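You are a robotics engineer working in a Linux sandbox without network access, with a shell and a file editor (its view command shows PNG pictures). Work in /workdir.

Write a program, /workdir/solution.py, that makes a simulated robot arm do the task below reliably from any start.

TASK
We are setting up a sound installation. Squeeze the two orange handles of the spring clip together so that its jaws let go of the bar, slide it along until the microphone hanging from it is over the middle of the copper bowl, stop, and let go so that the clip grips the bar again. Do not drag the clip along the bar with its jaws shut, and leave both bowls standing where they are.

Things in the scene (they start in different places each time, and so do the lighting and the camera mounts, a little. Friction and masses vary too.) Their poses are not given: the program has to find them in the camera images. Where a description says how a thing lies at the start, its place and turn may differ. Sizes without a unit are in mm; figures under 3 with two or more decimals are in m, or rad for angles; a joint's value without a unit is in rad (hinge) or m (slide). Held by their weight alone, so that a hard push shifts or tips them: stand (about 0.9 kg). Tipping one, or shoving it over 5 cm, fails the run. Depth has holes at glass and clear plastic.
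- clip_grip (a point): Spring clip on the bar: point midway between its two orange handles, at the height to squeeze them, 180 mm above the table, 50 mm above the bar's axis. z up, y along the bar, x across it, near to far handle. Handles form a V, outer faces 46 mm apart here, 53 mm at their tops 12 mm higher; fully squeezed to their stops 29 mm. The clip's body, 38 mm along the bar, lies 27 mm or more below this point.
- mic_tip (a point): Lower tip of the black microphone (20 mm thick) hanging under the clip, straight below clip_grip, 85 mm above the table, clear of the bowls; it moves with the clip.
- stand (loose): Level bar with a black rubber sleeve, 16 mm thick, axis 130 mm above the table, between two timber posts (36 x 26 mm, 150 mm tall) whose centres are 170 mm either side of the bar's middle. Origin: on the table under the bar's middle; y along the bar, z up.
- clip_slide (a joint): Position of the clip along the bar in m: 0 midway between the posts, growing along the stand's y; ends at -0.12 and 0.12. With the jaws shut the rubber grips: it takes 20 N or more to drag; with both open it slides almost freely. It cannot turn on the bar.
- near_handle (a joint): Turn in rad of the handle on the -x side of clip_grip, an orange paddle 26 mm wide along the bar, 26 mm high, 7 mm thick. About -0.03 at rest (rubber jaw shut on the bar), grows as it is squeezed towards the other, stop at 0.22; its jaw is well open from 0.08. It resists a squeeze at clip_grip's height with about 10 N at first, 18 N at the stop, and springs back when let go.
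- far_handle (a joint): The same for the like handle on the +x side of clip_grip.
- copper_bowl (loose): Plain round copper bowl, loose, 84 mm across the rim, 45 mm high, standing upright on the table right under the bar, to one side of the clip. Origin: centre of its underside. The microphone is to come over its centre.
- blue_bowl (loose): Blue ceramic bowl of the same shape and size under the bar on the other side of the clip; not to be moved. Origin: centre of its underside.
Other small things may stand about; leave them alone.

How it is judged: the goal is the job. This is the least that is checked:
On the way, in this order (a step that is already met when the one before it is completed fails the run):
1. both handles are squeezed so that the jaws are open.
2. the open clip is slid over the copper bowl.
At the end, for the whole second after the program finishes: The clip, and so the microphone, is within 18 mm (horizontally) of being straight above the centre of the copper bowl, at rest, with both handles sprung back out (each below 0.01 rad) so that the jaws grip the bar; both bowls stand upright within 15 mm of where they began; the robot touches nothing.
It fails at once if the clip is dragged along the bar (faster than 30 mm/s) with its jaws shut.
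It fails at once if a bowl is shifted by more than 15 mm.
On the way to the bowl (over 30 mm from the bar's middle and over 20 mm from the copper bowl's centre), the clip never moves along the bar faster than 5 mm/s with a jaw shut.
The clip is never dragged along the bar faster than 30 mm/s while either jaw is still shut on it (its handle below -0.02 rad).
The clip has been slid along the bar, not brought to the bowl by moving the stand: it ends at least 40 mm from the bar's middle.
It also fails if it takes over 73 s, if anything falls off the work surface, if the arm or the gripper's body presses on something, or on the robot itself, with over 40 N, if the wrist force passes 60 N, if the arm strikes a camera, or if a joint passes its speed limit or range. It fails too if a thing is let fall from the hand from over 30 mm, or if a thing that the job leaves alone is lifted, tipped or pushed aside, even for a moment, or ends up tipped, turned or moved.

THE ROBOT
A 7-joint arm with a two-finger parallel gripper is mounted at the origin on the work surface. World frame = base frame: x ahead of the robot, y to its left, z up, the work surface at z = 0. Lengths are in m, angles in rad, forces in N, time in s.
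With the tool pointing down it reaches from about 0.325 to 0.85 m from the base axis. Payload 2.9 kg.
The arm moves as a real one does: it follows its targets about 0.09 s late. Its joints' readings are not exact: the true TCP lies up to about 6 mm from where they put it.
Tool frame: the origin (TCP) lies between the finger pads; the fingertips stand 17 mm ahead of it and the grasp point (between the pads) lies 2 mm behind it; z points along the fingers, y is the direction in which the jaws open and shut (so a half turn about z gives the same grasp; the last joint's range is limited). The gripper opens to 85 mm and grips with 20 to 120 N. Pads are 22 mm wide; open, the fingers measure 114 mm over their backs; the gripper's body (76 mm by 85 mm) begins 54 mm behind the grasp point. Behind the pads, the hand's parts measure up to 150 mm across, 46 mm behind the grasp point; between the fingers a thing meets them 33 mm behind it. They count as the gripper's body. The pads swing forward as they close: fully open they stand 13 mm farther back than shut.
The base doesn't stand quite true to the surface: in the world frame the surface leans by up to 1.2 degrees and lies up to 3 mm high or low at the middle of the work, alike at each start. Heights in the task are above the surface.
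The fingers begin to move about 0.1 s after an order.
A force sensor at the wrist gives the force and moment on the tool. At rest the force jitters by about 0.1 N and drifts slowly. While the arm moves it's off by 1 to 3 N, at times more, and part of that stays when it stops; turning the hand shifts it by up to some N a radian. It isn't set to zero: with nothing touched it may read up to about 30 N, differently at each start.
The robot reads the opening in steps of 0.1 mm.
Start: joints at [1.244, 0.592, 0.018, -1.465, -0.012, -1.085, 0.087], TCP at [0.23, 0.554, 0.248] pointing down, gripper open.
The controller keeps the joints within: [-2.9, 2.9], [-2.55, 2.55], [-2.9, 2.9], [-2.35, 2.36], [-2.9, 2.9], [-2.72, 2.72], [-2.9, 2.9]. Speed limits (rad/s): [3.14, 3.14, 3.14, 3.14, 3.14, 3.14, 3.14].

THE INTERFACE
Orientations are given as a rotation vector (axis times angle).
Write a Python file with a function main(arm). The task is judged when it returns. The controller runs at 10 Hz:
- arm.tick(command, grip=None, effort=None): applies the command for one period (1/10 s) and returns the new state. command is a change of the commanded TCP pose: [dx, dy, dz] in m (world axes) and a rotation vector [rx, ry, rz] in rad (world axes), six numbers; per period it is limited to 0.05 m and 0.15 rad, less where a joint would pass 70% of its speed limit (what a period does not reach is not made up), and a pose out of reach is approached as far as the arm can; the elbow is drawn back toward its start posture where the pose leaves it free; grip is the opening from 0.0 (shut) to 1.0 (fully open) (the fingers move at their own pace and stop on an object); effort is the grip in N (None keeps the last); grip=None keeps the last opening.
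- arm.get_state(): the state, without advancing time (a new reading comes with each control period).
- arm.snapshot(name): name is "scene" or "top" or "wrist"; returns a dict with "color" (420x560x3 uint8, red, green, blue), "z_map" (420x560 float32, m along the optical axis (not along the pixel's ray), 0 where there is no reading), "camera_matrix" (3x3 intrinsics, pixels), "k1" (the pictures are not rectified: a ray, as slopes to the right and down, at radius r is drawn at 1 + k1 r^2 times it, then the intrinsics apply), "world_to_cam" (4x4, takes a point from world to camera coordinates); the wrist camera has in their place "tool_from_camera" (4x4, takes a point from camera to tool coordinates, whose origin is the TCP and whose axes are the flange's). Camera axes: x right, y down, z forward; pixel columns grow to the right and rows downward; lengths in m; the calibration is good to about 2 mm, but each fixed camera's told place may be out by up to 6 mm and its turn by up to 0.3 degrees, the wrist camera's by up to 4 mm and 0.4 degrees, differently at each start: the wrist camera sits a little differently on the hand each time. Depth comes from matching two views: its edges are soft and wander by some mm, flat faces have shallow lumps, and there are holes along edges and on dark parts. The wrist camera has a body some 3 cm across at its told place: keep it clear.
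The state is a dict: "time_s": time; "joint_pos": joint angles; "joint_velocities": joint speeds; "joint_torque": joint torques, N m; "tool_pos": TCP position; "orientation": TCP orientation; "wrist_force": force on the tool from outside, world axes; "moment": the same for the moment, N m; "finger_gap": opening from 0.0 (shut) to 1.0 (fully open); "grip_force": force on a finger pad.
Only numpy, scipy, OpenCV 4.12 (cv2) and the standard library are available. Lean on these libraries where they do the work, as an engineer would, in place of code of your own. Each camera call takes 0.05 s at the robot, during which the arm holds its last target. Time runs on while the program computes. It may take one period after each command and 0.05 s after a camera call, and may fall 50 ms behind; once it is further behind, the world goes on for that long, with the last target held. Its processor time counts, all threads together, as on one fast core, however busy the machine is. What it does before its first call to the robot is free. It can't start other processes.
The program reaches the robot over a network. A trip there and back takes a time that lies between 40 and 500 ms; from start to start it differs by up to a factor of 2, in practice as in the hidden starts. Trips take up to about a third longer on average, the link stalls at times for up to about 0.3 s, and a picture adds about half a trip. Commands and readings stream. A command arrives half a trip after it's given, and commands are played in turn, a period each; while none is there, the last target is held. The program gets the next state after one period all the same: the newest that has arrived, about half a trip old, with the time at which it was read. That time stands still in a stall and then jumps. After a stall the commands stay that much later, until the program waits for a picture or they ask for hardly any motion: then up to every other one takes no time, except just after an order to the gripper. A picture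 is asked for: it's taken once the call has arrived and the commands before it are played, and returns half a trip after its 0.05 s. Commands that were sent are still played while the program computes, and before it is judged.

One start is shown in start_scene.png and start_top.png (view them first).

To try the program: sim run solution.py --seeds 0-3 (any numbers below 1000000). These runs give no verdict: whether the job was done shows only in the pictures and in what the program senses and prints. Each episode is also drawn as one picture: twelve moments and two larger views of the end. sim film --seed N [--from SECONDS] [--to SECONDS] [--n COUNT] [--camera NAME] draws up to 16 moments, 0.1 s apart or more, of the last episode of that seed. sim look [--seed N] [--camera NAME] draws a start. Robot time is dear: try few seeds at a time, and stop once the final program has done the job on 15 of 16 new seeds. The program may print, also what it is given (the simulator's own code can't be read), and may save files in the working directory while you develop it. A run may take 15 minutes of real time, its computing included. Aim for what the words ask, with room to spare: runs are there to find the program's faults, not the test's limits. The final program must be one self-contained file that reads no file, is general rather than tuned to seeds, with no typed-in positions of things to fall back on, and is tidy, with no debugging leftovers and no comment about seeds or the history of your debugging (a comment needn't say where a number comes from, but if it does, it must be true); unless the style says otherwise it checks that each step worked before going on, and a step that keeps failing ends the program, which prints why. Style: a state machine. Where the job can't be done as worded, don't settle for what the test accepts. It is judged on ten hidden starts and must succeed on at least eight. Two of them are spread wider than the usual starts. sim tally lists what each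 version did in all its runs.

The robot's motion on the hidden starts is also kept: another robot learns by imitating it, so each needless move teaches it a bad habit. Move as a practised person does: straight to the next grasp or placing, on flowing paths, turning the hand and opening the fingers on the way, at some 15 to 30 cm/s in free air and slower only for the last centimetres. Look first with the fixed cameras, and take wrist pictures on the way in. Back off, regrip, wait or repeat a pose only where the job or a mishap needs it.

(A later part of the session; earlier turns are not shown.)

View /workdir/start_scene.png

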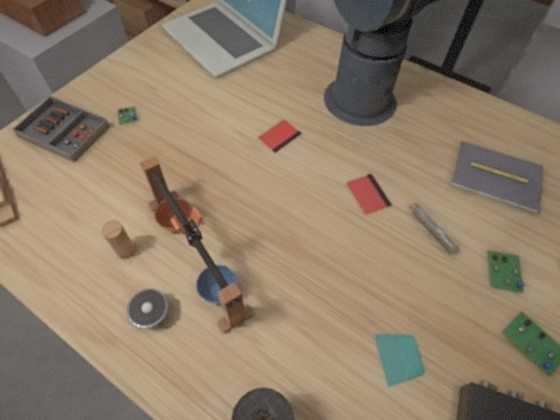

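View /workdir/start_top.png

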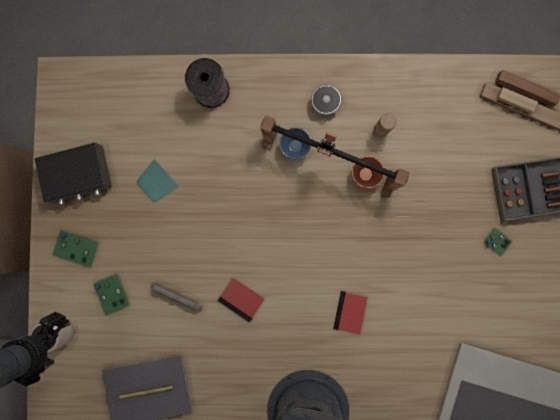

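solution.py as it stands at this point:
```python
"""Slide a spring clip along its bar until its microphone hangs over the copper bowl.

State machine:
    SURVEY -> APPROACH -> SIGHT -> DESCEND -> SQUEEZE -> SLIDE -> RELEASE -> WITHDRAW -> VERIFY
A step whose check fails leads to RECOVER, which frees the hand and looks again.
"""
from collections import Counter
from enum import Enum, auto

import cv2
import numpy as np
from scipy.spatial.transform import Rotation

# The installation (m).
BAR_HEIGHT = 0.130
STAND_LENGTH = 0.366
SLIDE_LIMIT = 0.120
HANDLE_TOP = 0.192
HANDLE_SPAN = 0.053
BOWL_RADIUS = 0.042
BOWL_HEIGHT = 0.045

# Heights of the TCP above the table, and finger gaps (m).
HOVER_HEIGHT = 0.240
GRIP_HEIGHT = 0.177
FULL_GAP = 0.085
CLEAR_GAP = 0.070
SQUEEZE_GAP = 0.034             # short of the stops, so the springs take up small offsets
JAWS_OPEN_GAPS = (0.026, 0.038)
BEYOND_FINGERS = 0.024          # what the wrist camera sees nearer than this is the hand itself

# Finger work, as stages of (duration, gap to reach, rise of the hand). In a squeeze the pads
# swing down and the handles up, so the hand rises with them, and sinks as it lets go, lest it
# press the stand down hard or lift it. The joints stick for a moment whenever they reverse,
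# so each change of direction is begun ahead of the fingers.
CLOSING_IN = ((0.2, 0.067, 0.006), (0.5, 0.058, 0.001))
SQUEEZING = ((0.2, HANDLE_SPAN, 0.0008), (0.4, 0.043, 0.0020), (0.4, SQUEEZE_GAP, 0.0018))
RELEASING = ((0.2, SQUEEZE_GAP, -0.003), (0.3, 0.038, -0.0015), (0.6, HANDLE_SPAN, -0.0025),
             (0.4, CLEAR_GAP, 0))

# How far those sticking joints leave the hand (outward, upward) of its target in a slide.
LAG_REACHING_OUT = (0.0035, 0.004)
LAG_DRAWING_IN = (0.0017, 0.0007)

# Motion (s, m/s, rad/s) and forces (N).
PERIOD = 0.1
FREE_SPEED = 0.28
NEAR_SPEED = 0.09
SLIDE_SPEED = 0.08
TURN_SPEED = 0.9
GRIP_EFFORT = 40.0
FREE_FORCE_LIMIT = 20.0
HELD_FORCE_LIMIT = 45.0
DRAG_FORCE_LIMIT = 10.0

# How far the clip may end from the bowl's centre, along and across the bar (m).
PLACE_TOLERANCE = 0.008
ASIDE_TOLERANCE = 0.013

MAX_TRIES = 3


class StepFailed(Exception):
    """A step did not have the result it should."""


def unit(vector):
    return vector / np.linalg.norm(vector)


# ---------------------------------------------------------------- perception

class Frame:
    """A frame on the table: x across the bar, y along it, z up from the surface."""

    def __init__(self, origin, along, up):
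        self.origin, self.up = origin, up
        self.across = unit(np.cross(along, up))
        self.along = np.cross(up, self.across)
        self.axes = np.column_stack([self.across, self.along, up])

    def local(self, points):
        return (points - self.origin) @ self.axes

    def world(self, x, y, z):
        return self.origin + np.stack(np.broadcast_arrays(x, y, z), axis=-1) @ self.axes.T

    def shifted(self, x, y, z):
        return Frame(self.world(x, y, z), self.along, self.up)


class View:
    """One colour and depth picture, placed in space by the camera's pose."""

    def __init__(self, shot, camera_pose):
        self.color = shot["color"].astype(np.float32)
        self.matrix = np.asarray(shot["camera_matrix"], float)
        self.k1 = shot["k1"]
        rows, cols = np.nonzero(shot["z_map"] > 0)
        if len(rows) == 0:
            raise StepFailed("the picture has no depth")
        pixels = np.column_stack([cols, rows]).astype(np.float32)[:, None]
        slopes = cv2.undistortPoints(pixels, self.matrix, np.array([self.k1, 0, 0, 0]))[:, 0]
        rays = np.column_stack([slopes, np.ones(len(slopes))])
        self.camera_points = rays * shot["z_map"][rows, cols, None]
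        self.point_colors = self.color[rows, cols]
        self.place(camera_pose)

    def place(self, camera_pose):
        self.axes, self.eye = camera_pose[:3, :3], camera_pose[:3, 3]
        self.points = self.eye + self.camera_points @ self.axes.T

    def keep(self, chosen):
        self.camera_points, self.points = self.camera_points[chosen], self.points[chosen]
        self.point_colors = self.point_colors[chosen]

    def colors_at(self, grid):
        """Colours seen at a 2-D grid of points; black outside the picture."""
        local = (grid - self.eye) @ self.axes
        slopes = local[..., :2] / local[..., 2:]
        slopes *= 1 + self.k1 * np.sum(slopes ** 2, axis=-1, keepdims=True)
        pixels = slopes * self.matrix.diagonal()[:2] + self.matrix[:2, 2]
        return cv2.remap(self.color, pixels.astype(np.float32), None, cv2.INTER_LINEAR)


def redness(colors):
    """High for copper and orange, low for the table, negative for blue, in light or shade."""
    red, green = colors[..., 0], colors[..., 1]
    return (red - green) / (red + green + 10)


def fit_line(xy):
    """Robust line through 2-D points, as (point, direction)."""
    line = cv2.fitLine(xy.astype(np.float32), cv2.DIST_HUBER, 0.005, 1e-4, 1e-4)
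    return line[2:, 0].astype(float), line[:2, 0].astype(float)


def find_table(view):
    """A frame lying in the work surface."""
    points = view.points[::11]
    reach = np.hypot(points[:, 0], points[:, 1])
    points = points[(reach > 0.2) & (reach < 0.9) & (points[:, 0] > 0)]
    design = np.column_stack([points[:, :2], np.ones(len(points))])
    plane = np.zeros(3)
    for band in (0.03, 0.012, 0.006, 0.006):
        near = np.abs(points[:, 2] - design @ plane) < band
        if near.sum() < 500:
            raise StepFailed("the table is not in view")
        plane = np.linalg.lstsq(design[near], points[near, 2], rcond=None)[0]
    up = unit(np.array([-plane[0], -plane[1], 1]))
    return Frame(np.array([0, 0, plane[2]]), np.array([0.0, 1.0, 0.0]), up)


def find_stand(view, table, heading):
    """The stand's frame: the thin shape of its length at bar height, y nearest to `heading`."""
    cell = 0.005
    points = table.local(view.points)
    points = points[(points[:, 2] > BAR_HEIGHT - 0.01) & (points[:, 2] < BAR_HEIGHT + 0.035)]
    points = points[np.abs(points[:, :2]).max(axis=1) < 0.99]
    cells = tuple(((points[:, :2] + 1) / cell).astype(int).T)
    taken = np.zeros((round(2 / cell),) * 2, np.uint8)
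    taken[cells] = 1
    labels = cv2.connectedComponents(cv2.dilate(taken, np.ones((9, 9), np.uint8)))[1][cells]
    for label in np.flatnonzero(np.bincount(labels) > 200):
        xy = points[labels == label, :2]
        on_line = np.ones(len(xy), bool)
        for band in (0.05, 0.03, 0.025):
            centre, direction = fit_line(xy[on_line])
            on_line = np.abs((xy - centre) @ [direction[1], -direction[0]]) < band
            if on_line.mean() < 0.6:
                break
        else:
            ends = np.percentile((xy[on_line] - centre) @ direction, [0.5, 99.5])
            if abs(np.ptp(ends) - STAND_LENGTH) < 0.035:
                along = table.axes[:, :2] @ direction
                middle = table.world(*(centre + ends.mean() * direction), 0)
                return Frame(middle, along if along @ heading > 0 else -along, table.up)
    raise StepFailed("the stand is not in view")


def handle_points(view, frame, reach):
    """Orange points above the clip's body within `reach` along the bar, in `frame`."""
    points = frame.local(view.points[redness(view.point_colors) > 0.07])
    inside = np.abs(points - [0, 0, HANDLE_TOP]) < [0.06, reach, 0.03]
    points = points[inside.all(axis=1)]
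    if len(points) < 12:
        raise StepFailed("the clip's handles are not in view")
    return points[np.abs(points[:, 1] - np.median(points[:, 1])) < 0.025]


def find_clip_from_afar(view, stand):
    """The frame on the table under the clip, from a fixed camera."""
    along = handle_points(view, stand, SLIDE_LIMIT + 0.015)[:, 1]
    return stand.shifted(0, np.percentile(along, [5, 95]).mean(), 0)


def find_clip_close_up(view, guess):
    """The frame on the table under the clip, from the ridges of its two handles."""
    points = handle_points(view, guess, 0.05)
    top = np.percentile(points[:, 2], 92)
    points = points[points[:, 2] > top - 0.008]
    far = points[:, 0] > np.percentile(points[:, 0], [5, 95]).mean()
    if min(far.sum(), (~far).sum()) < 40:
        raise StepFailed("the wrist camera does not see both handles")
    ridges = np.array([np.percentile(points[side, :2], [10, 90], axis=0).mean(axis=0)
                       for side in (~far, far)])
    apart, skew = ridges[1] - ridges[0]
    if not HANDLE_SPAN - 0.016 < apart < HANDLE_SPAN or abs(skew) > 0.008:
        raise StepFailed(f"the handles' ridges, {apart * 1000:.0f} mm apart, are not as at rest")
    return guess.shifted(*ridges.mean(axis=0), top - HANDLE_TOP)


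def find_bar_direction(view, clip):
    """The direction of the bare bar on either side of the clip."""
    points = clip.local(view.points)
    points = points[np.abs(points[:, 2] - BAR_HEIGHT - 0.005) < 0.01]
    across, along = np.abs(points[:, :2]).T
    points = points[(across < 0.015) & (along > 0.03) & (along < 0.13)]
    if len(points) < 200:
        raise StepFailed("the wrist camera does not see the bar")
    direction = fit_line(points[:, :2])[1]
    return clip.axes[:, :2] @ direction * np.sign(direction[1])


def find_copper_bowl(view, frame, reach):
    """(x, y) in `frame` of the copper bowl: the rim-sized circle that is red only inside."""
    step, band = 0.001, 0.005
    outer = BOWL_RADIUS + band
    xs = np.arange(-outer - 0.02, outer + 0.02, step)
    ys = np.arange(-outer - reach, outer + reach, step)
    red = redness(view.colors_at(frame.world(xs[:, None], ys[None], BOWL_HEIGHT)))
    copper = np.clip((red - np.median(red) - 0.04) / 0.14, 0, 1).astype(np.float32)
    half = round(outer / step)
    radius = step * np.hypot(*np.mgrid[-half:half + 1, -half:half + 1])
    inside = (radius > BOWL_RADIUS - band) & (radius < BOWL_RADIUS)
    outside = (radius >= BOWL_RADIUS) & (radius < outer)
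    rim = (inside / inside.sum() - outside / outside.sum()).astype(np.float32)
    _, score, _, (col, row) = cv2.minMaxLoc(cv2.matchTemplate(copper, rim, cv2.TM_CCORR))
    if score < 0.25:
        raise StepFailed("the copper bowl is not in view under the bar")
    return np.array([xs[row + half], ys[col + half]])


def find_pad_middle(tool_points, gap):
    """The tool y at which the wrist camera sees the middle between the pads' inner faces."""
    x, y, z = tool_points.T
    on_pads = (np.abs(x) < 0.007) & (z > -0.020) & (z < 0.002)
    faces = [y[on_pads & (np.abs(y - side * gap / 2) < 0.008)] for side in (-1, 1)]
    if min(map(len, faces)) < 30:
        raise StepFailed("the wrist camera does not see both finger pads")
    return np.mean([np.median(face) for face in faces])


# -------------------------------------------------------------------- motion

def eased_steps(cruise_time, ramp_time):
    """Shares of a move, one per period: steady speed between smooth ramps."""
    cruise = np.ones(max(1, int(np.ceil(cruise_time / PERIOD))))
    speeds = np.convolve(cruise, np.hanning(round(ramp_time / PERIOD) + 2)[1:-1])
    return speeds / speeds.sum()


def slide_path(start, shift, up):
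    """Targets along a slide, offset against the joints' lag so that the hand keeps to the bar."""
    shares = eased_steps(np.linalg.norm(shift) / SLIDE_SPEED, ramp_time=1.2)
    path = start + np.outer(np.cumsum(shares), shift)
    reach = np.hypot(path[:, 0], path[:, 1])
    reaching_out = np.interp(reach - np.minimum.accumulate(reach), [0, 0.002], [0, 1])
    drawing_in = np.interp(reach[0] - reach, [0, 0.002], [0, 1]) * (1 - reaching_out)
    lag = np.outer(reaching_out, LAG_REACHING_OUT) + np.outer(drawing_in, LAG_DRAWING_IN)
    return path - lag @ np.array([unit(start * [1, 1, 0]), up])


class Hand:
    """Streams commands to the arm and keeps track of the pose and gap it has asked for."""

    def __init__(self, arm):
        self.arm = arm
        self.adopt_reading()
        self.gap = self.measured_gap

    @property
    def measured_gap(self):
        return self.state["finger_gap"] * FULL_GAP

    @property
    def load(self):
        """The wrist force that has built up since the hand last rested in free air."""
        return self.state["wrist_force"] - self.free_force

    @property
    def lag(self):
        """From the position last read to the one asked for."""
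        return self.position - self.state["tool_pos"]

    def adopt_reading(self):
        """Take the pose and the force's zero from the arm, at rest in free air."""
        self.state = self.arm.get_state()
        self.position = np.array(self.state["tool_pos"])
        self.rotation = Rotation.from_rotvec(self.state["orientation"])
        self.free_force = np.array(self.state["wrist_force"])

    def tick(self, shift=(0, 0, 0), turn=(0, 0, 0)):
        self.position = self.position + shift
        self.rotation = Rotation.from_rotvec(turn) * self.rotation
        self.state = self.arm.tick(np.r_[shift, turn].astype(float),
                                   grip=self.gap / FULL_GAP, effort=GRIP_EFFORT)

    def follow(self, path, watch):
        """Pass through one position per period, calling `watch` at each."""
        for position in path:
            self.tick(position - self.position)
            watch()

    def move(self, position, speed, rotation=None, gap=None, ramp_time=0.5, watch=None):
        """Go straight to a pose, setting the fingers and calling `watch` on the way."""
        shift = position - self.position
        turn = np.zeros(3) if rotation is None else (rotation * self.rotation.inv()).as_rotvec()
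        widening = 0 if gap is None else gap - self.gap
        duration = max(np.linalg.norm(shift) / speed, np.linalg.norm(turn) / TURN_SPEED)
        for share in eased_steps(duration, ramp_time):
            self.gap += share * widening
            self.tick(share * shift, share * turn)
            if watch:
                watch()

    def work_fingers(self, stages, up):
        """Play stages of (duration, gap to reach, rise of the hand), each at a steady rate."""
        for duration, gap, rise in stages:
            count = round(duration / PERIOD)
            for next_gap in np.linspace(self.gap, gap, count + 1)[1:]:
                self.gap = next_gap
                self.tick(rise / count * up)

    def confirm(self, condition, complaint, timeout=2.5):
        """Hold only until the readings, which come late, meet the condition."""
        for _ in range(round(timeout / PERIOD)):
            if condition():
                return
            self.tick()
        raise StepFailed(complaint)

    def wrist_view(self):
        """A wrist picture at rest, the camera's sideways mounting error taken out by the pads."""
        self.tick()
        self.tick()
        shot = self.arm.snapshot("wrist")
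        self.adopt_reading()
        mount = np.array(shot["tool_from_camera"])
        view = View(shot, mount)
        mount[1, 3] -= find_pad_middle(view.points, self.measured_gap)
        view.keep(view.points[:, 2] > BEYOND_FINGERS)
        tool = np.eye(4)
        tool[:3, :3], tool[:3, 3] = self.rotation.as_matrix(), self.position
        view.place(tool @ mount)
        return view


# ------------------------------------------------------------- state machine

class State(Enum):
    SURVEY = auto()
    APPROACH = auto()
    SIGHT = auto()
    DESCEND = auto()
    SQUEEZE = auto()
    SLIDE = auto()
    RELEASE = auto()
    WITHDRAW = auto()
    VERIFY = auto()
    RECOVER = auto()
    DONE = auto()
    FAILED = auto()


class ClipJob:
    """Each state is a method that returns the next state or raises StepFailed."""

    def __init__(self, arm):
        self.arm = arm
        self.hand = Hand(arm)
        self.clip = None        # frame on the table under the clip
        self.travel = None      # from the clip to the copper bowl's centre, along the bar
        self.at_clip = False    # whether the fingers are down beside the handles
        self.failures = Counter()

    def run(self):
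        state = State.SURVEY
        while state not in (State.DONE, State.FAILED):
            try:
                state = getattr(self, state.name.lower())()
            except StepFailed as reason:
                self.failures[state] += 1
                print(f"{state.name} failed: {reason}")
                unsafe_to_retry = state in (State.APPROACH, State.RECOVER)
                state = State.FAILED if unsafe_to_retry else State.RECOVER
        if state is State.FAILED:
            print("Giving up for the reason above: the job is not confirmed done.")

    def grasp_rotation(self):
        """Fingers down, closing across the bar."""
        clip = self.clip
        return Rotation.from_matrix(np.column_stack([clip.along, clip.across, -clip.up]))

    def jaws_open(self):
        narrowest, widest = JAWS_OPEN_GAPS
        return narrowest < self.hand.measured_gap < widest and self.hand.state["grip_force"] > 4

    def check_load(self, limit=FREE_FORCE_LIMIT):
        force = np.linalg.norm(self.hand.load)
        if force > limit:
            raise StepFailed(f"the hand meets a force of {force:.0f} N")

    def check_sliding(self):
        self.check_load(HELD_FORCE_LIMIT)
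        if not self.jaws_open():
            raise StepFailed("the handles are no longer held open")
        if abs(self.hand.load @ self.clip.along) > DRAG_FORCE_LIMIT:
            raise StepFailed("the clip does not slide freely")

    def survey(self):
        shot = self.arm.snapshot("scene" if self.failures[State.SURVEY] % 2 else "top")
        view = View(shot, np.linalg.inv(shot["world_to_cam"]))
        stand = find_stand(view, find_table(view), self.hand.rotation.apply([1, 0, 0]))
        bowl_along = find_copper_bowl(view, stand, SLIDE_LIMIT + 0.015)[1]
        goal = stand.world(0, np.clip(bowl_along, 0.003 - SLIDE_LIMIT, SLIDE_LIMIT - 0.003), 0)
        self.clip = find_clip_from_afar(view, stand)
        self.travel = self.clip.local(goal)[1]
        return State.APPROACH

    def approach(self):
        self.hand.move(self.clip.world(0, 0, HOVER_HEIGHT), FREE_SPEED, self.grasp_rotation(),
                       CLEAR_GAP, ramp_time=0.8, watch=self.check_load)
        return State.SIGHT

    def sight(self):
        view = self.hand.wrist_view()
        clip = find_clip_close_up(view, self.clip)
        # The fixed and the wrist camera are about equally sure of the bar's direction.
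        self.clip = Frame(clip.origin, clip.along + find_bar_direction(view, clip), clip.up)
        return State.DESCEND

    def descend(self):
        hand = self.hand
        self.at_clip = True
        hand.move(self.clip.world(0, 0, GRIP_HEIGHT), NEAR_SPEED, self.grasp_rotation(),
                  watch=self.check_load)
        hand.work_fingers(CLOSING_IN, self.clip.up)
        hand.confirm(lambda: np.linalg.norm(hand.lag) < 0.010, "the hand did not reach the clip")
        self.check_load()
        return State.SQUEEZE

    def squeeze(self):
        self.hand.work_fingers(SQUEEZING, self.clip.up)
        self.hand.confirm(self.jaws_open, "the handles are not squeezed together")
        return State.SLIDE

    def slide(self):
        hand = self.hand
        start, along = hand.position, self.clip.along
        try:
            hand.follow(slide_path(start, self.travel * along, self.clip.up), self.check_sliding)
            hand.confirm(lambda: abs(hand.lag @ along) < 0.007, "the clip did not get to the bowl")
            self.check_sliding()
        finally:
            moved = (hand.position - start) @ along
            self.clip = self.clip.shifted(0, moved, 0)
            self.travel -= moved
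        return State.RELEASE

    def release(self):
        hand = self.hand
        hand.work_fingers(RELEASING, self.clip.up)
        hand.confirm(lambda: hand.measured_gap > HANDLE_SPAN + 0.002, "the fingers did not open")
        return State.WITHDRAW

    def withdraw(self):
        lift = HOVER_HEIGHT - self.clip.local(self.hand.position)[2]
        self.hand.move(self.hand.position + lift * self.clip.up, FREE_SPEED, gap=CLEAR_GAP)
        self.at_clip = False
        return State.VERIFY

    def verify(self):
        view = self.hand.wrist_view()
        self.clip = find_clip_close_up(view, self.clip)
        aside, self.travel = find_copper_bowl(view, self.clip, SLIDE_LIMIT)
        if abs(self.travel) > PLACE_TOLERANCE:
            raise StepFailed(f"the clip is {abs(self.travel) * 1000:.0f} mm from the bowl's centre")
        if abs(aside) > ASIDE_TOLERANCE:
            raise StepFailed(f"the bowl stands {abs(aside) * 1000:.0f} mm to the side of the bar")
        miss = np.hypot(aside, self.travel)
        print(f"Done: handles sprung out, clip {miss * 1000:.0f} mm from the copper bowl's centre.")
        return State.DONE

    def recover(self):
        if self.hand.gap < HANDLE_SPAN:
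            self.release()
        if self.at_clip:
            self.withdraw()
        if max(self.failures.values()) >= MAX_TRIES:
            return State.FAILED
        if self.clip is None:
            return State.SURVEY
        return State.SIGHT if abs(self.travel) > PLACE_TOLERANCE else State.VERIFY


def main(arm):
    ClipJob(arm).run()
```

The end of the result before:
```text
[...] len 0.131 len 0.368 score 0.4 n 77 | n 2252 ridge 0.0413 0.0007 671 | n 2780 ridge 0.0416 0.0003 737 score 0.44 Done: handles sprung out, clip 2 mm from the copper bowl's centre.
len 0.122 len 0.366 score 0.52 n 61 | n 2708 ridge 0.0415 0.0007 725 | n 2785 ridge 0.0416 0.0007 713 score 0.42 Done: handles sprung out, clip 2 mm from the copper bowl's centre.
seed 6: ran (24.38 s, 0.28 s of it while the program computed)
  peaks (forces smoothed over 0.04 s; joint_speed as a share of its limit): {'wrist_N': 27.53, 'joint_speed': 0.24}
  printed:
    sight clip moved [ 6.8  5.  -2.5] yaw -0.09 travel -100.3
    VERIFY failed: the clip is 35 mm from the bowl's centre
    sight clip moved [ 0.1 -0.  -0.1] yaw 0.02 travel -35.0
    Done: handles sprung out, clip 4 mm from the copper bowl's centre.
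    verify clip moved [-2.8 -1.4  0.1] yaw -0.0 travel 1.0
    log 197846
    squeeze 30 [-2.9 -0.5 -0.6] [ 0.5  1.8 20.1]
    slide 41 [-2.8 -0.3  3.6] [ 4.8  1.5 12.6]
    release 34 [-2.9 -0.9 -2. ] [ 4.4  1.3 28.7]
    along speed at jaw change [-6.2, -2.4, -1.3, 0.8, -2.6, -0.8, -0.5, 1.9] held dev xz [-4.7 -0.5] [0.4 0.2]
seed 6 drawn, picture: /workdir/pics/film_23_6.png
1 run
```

```bash
cd /workdir; sed -i "s/    print('score',round(score,2),end=' ')/    M=cv2.matchTemplate(copper, rim, cv2.TM_CCORR);M[:,max(col-60,0):col+60]=0;print('score',round(score,2),'false',M.max().round(2),end=' ');IM.append(cv2.resize(copper,(760,270)))/; s/^PERIOD = 0.1/PERIOD = 0.1;IM=[]/" probe.py; echo "cv2.imwrite('pics/z.png',(255*np.hstack([np.vstack(IM[0:8:2]),np.vstack(IM[1:8:2])])).astype('u1'))" >> probe.py; python3 probe.py | grep -o "score [0-9.]* false [0-9.]*" | paste - -
```

View /workdir/pics/z.png

```text
score 0.42 false 0.05	score 0.38 false 0.09
score 0.29 false 0.02	score 0.31 false 0.05
Traceback (most recent call last):
  File "/workdir/probe.py", line 522, in <module>
    j=ClipJob(A());j.survey();print('|',end=' ');j.sight();print('|',end=' ');j.clip=j.clip.shifted(0,j.travel,0);j.verify()
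                                                                                                                  ~~~~~~~~^^
  File "/workdir/probe.py", line 492, in verify
    raise StepFailed(f"the clip is {abs(self.travel) * 1000:.0f} mm from the bowl's centre")
StepFailed: the clip is 35 mm from the bowl's centre
```

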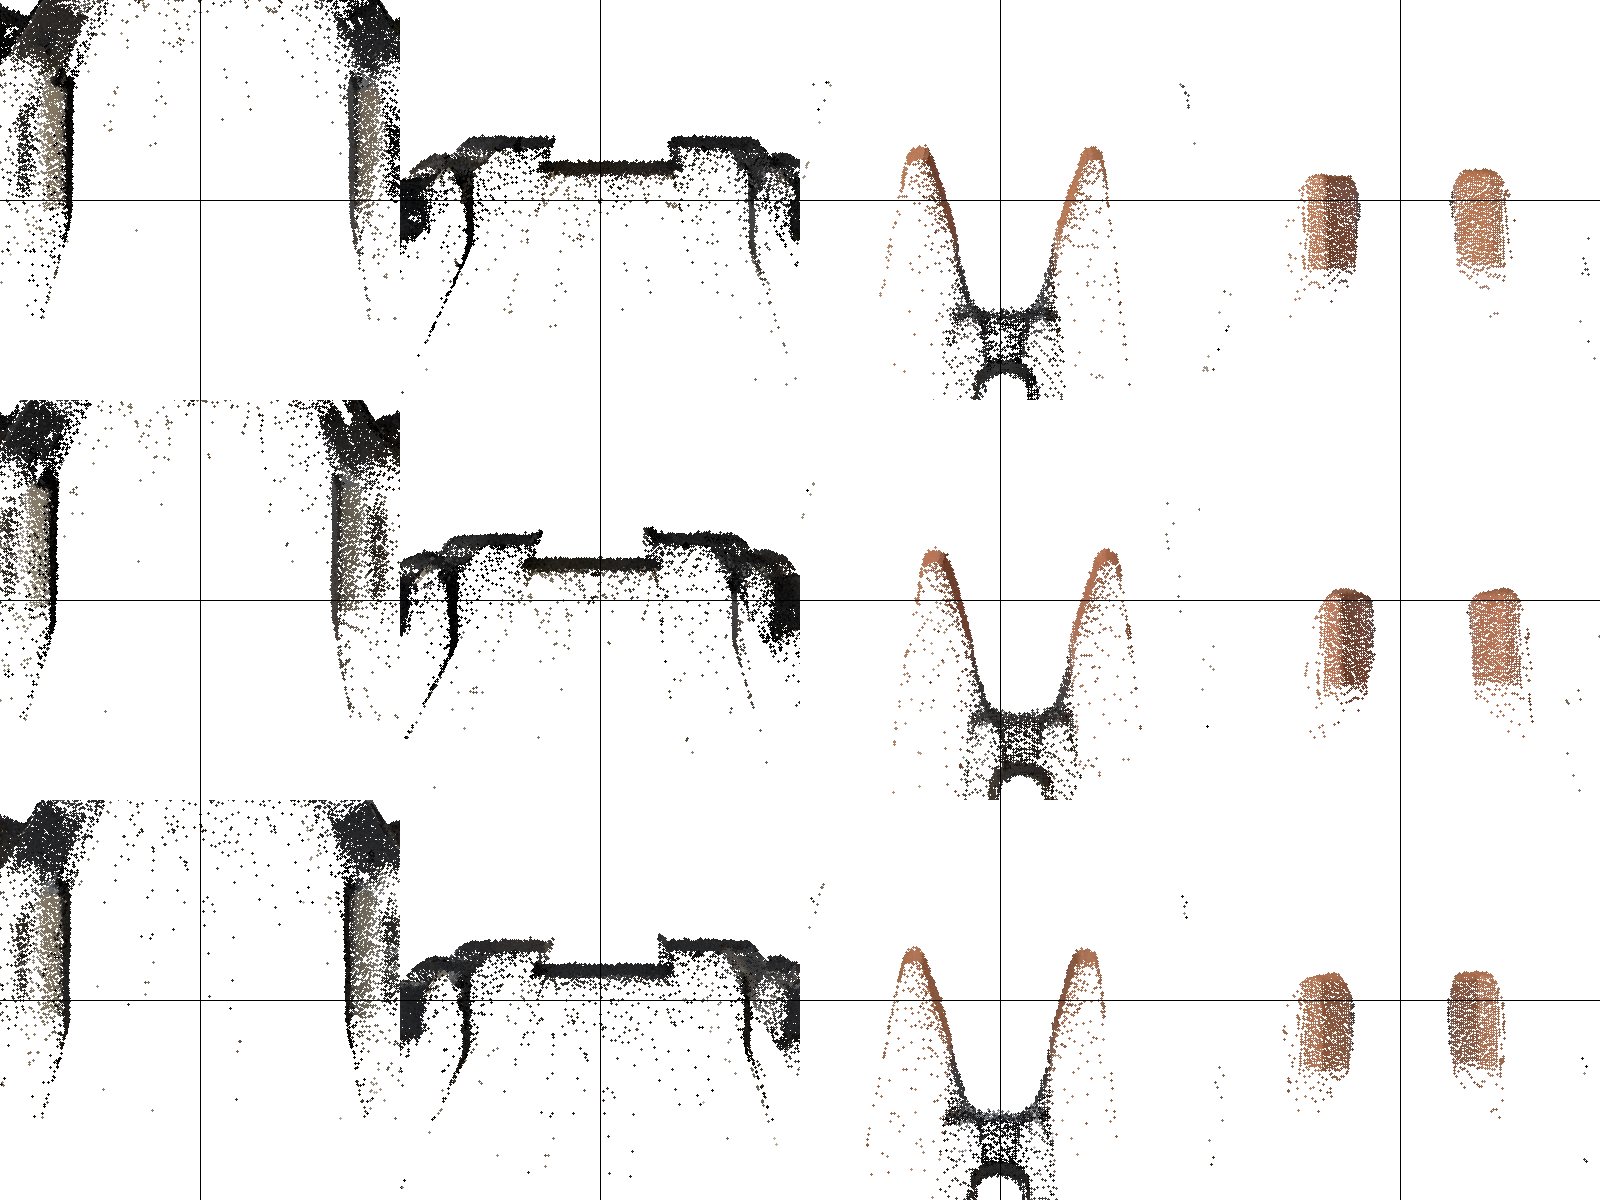

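```bash
cd /workdir; sed -i "s/^PLACE_TOLERANCE = 0.008/PLACE_TOLERANCE = 0.08/; s/IM.append(cv2.resize(copper,(760,270)))/IM.append(np.hstack([cv2.resize(np.dstack([np.clip(red*3,0,1)]*3),(480,180)),cv2.resize(view.colors_at(frame.world(xs[:,None],ys[None],BOWL_HEIGHT))[...,::-1]\/255,(480,180))]))/" probe.py; python3 probe.py | grep -o "score [0-9.]* false [0-9.]*" | paste - -
```

View /workdir/pics/z.png

```text
score 0.42 false 0.05	score 0.38 false 0.09
score 0.29 false 0.02	score 0.31 false 0.05
score 0.45 false 0.04	score 0.46 false 0.09
score 0.4 false 0.06	score 0.44 false 0.12
score 0.42 false 0.03	score 0.44 false 0.09
score 0.4 false 0.05	score 0.44 false 0.12
score 0.52 false 0.05	score 0.42 false 0.12
```

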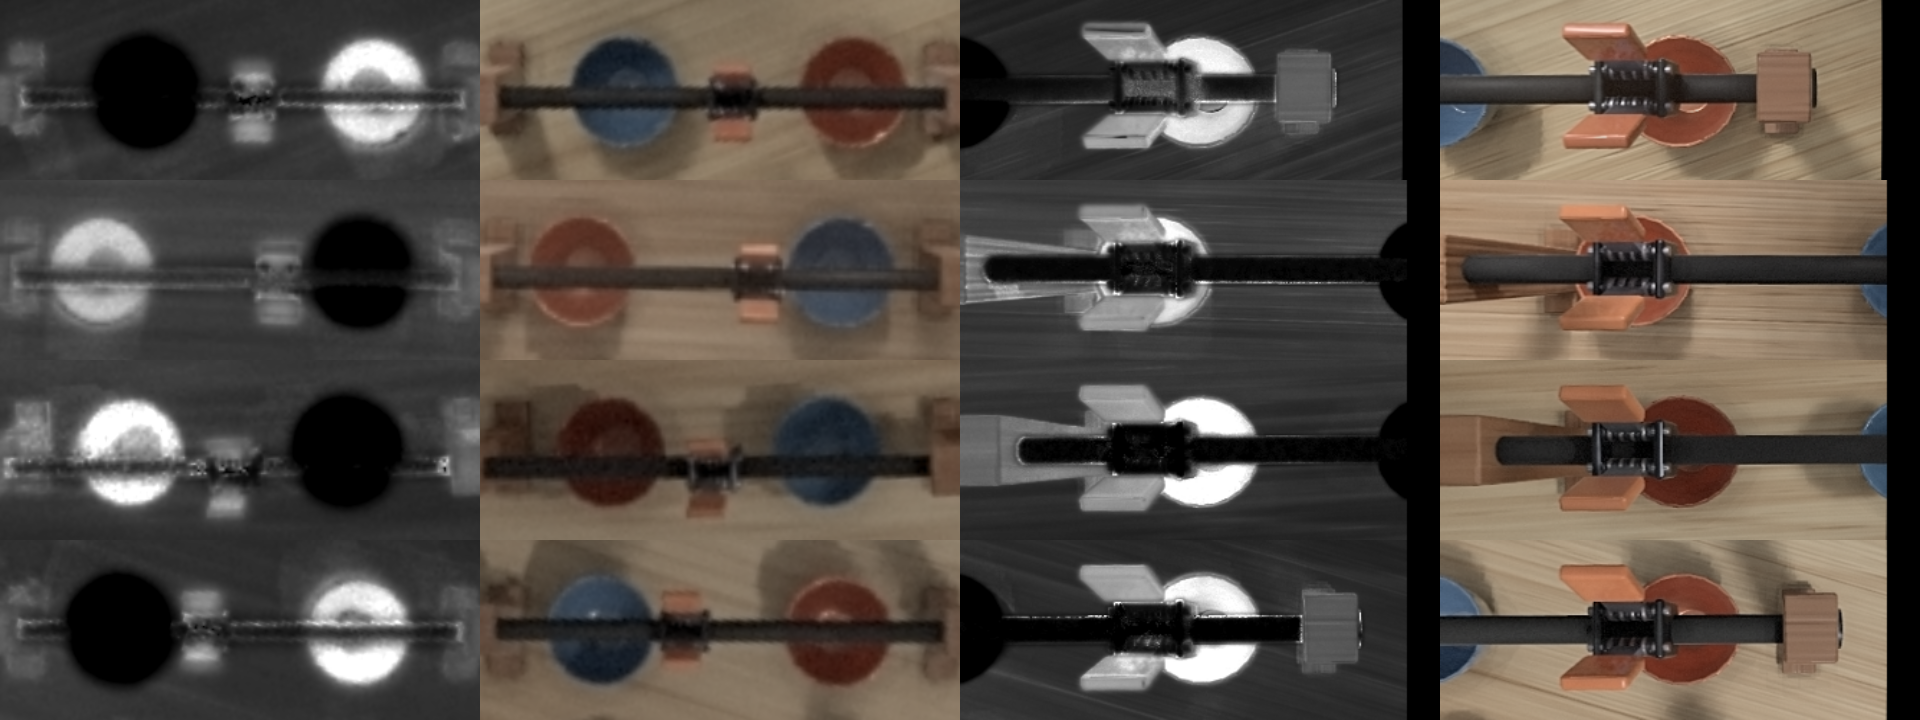

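```bash
cd /workdir; python3 - <<'E'
for f in('solution.py','probe.py'):
    s=open(f).read()
    a='''    copper = np.clip((red - np.median(red) - 0.04) / 0.14, 0, 1).astype(np.float32)
'''
    assert a in s
    s=s.replace(a,'''    red -= np.median(red)
    contrast = max(np.percentile(red, 97), 0.08)
    copper = np.interp(red, [0.2 * contrast, 0.7 * contrast], [0, 1]).astype(np.float32)
''').replace('BOWL_RADIUS = 0.042\n','BOWL_RADIUS = 0.041             # of the coloured part, inside the pale lip\n')
    open(f,'w').write(s)
E
python3 probe.py | grep -o "score [0-9.]* false [0-9.]*\|clip [0-9]* mm" | paste - - -; sim run solution.py --seeds 100-103
```

```text
score 0.5 false 0.05	score 0.44 false 0.08	clip 2 mm
score 0.47 false 0.05	score 0.36 false 0.08	clip 32 mm
score 0.57 false 0.04	score 0.5 false 0.06	clip 1 mm
score 0.5 false 0.06	score 0.49 false 0.11	clip 1 mm
score 0.54 false 0.03	score 0.48 false 0.07	clip 5 mm
score 0.47 false 0.06	score 0.51 false 0.11	clip 3 mm
score 0.63 false 0.04	score 0.49 false 0.14	clip 1 mm
seed 100: ran (15.03 s, 0.05 s of it while the program computed)
  peaks (forces smoothed over 0.04 s; joint_speed as a share of its limit): {'wrist_N': 15.26, 'joint_speed': 0.24}
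  printed:
    Done: handles sprung out, clip 2 mm from the copper bowl's centre.
seed 101: ran (14.6 s, 0.05 s of it while the program computed)
  peaks (forces smoothed over 0.04 s; joint_speed as a share of its limit): {'wrist_N': 26.62, 'joint_speed': 0.3}
  printed:
    Done: handles sprung out, clip 6 mm from the copper bowl's centre.
seed 102: ran (16.17 s, 0.05 s of it while the program computed)
  peaks (forces smoothed over 0.04 s; joint_speed as a share of its limit): {'wrist_N': 30.5, 'joint_speed': 0.28}
  printed:
    Done: handles sprung out, clip 4 mm from the copper bowl's centre.
seed 103: ran (16.65 s)
  peaks (forces smoothed over 0.04 s; joint_speed as a share of its limit): {'wrist_N': 32.73, 'joint_speed': 0.27}
  printed:
    Done: handles sprung out, clip 4 mm from the copper bowl's centre.
seed 100 drawn, picture: /workdir/pics/film_27_100.png
seed 101 drawn, picture: /workdir/pics/film_27_101.png
seed 102 drawn, picture: /workdir/pics/film_27_102.png
seed 103 drawn, picture: /workdir/pics/film_27_103.png
4 run
```

View /workdir/pics/film_27_101.png

```bash
cd /workdir; sim run solution.py --seeds 104-109
```

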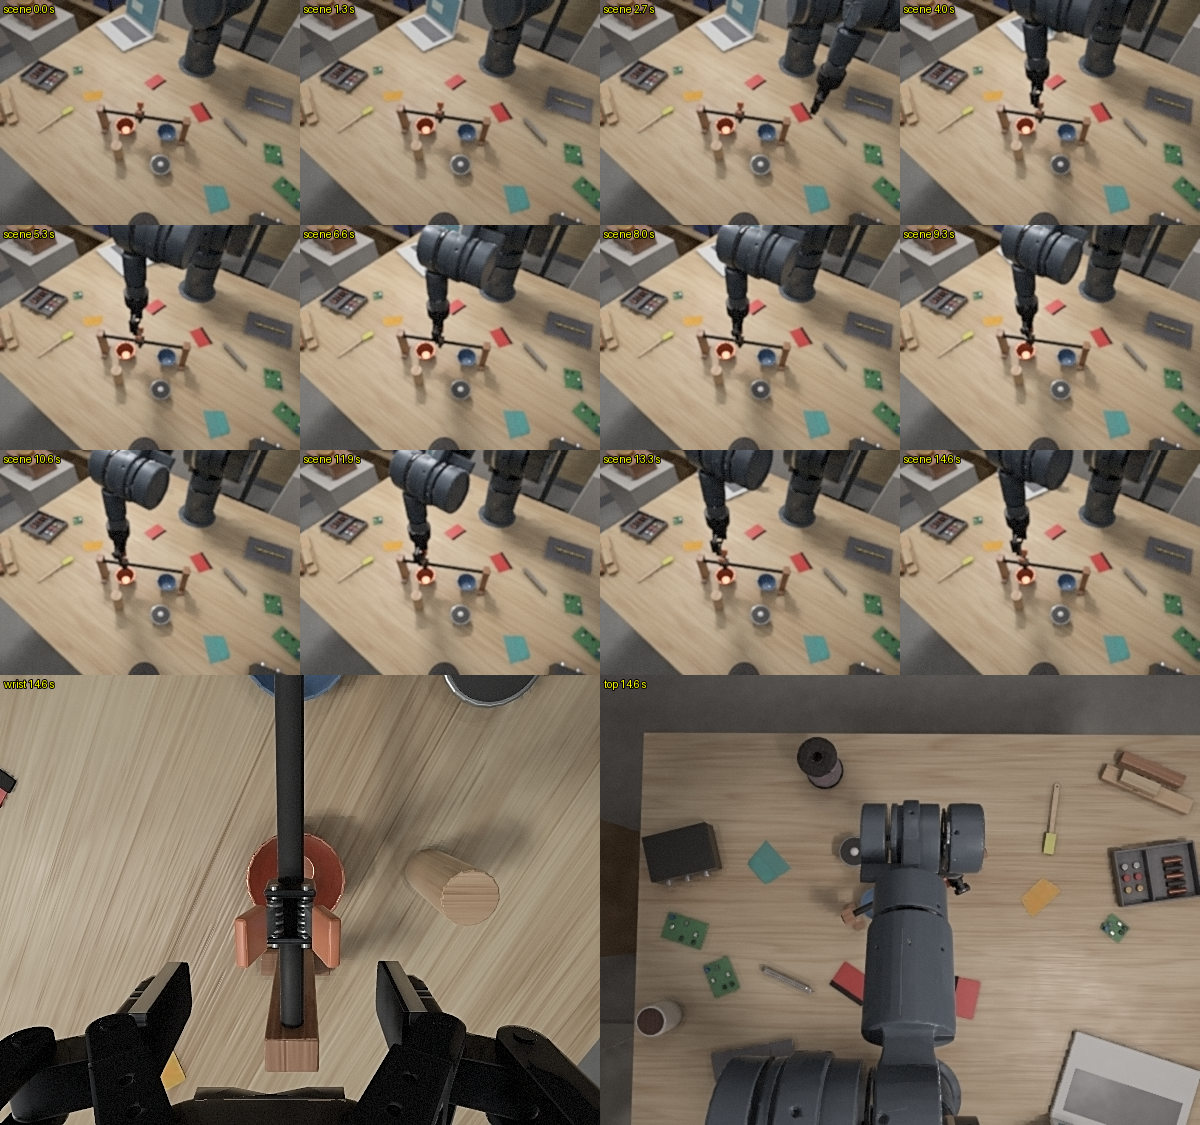

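```text
seed 104: ran (15.72 s)
  peaks (forces smoothed over 0.04 s; joint_speed as a share of its limit): {'wrist_N': 32.32, 'joint_speed': 0.24}
  printed:
    Done: handles sprung out, clip 3 mm from the copper bowl's centre.
seed 105: ran (15.72 s, 0.1 s of it while the program computed)
  peaks (forces smoothed over 0.04 s; joint_speed as a share of its limit): {'wrist_N': 28.12, 'joint_speed': 0.2}
  printed:
    Done: handles sprung out, clip 3 mm from the copper bowl's centre.
seed 106: ran (17.12 s, 0.12 s of it while the program computed)
  peaks (forces smoothed over 0.04 s; joint_speed as a share of its limit): {'wrist_N': 15.76, 'joint_speed': 0.2}
  printed:
    Done: handles sprung out, clip 3 mm from the copper bowl's centre.
seed 107: ran (15.57 s, 0.05 s of it while the program computed)
  peaks (forces smoothed over 0.04 s; joint_speed as a share of its limit): {'wrist_N': 22.7, 'joint_speed': 0.33}
  printed:
    Done: handles sprung out, clip 0 mm from the copper bowl's centre.
seed 108: ran (16.38 s, 0.05 s of it while the program computed)
  peaks (forces smoothed over 0.04 s; joint_speed as a share of its limit): {'wrist_N': 23.86, 'joint_speed': 0.22}
  printed:
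    Done: handles sprung out, clip 1 mm from the copper bowl's centre.
seed 109: ran (15.67 s, 0.05 s of it while the program computed)
  peaks (forces smoothed over 0.04 s; joint_speed as a share of its limit): {'wrist_N': 14.58, 'joint_speed': 0.16}
  printed:
    Done: handles sprung out, clip 4 mm from the copper bowl's centre.
seed 104 drawn, picture: /workdir/pics/film_33_104.png
seed 105 drawn, picture: /workdir/pics/film_33_105.png
seed 106 drawn, picture: /workdir/pics/film_33_106.png
seed 107 drawn, picture: /workdir/pics/film_33_107.png
seed 108 drawn, picture: /workdir/pics/film_33_108.png
seed 109 drawn, picture: /workdir/pics/film_33_109.png
6 run
```

```bash
cd /workdir; sim run solution.py --seeds 110-115; python3 - <<'E'
import cv2,glob,numpy as np
T=[]
for s in range(100,116):
    im=cv2.imread(glob.glob(f'pics/film_*_{s}.png')[0])
    a=cv2.resize(im[60:200,40:240],(200,140));b=cv2.resize(im[510:650,940:1140],(200,140))
    t=np.hstack([np.vstack([a,b]),cv2.resize(im[740:1060,150:440],(254,280))]);cv2.putText(t,str(s),(3,15),0,.5,(0,255,255),1);T.append(t)
cv2.imwrite('pics/all.png',np.vstack([np.hstack(T[i:i+4]) for i in range(0,16,4)]))
E
sim tally; cat solution.py | sed -n 1,65p
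```

View /workdir/pics/all.png

```text
seed 110: ran (16.1 s, 0.05 s of it while the program computed)
  peaks (forces smoothed over 0.04 s; joint_speed as a share of its limit): {'wrist_N': 16.5, 'joint_speed': 0.23}
  printed:
    Done: handles sprung out, clip 2 mm from the copper bowl's centre.
seed 111: ran (16.21 s, 0.06 s of it while the program computed)
  peaks (forces smoothed over 0.04 s; joint_speed as a share of its limit): {'wrist_N': 32.25, 'joint_speed': 0.33}
  printed:
    Done: handles sprung out, clip 4 mm from the copper bowl's centre.
seed 112: ran (15.75 s, 0.05 s of it while the program computed)
  peaks (forces smoothed over 0.04 s; joint_speed as a share of its limit): {'wrist_N': 26.71, 'joint_speed': 0.18}
  printed:
    Done: handles sprung out, clip 5 mm from the copper bowl's centre.
seed 113: ran (16.54 s, 0.05 s of it while the program computed)
  peaks (forces smoothed over 0.04 s; joint_speed as a share of its limit): {'wrist_N': 18.42, 'joint_speed': 0.2}
  printed:
    Done: handles sprung out, clip 3 mm from the copper bowl's centre.
seed 114: ran (16.45 s, 0.11 s of it while the program computed)
  peaks (forces smoothed over 0.04 s; joint_speed as a share of its limit): {'wrist_N': 29.85, 'joint_speed': 0.25}
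  printed:
    Done: handles sprung out, clip 3 mm from the copper bowl's centre.
seed 115: ran (15.01 s, 0.12 s of it while the program computed)
  peaks (forces smoothed over 0.04 s; joint_speed as a share of its limit): {'wrist_N': 32.35, 'joint_speed': 0.25}
  printed:
    Done: handles sprung out, clip 1 mm from the copper bowl's centre.
seed 110 drawn, picture: /workdir/pics/film_39_110.png
seed 111 drawn, picture: /workdir/pics/film_39_111.png
seed 112 drawn, picture: /workdir/pics/film_39_112.png
seed 113 drawn, picture: /workdir/pics/film_39_113.png
seed 114 drawn, picture: /workdir/pics/film_39_114.png
seed 115 drawn, picture: /workdir/pics/film_39_115.png
6 run
version 1, grab.py: 6 runs, on seeds 0-5; peak wrist force 0 N, highest fall 0 mm, largest shift of a thing to be left alone 0 mm
version 2, e1.py: 3 runs, on seeds 0-2; peak wrist force 4 N, highest fall 0 mm, largest shift of a thing to be left alone 0 mm
version 3, dev.py: 2 runs, on seeds 0,3; peak wrist force 37 N, highest fall 0 mm, largest shift of a thing to be left alone 0 mm
version 4, e2.py: 1 runs, on seeds 3; peak wrist force 2 N, highest fall 0 mm, largest shift of a thing to be left alone 0 mm
version 5, dev.py: 2 runs, on seeds 0,3; peak wrist force 20 N, highest fall 0 mm, largest shift of a thing to be left alone 0 mm
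version 6, dev.py: 4 runs, on seeds 0-1,3-4; peak wrist force 31 N, highest fall 0 mm, largest shift of a thing to be left alone 0 mm
version 7, dev.py: 4 runs, on seeds 2-5; peak wrist force 32 N, highest fall 0 mm, largest shift of a thing to be left alone 0 mm
version 8, fault.py: 1 runs, on seeds 6; peak wrist force 28 N, highest fall 0 mm, largest shift of a thing to be left alone 0 mm
version 9, solution.py as it stands: 16 runs, on seeds 100-115; peak wrist force 33 N, highest fall 0 mm, largest shift of a thing to be left alone 0 mm
"""Slide a spring clip along its bar until its microphone hangs over the copper bowl.

State machine:
    SURVEY -> APPROACH -> SIGHT -> DESCEND -> SQUEEZE -> SLIDE -> RELEASE -> WITHDRAW -> VERIFY
A step whose check fails leads to RECOVER, which frees the hand and looks again.
"""
from collections import Counter
from enum import Enum, auto

import cv2
import numpy as np
from scipy.spatial.transform import Rotation

# The installation (m).
BAR_HEIGHT = 0.130
STAND_LENGTH = 0.366
SLIDE_LIMIT = 0.120
HANDLE_TOP = 0.192
HANDLE_SPAN = 0.053
BOWL_RADIUS = 0.041             # of the coloured part, inside the pale lip
BOWL_HEIGHT = 0.045

# Heights of the TCP above the table, and finger gaps (m).
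HOVER_HEIGHT = 0.240
GRIP_HEIGHT = 0.177
FULL_GAP = 0.085
CLEAR_GAP = 0.070
SQUEEZE_GAP = 0.034             # short of the stops, so the springs take up small offsets
JAWS_OPEN_GAPS = (0.026, 0.038)
BEYOND_FINGERS = 0.024          # what the wrist camera sees nearer than this is the hand itself

# Finger work, as stages of (duration, gap to reach, rise of the hand). In a squeeze the pads
# swing down and the handles up, so the hand rises with them, and sinks as it lets go, lest it
# press the stand down hard or lift it. The joints stick for a moment whenever they reverse,
# so each change of direction is begun ahead of the fingers.
CLOSING_IN = ((0.2, 0.067, 0.006), (0.5, 0.058, 0.001))
SQUEEZING = ((0.2, HANDLE_SPAN, 0.0008), (0.4, 0.043, 0.0020), (0.4, SQUEEZE_GAP, 0.0018))
RELEASING = ((0.2, SQUEEZE_GAP, -0.003), (0.3, 0.038, -0.0015), (0.6, HANDLE_SPAN, -0.0025),
             (0.4, CLEAR_GAP, 0))

# How far those sticking joints leave the hand (outward, upward) of its target in a slide.
LAG_REACHING_OUT = (0.0035, 0.004)
LAG_DRAWING_IN = (0.0017, 0.0007)

# Motion (s, m/s, rad/s) and forces (N).
PERIOD = 0.1
FREE_SPEED = 0.28
NEAR_SPEED = 0.09
SLIDE_SPEED = 0.08
TURN_SPEED = 0.9
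GRIP_EFFORT = 40.0
FREE_FORCE_LIMIT = 20.0
HELD_FORCE_LIMIT = 45.0
DRAG_FORCE_LIMIT = 10.0

# How far the clip may end from the bowl's centre, along and across the bar (m).
PLACE_TOLERANCE = 0.008
ASIDE_TOLERANCE = 0.013

MAX_TRIES = 3


class StepFailed(Exception):
    """A step did not have the result it should."""
```

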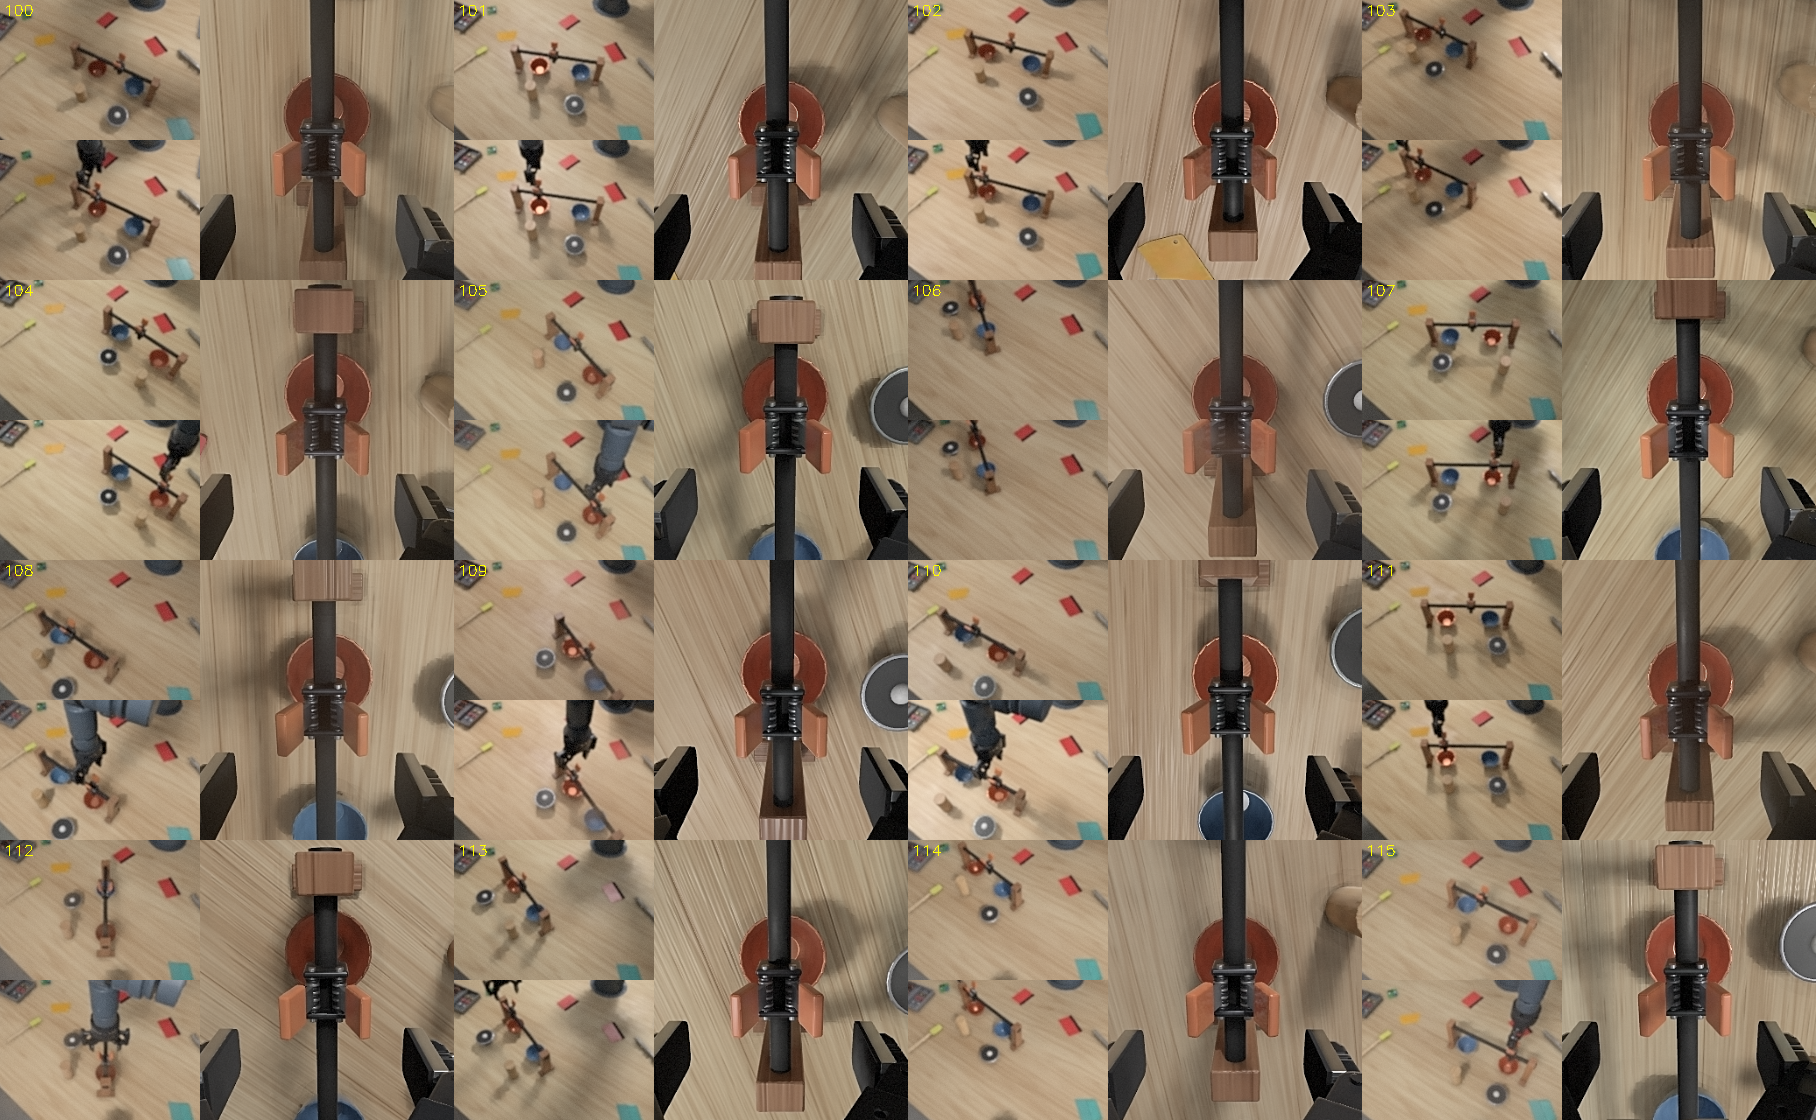

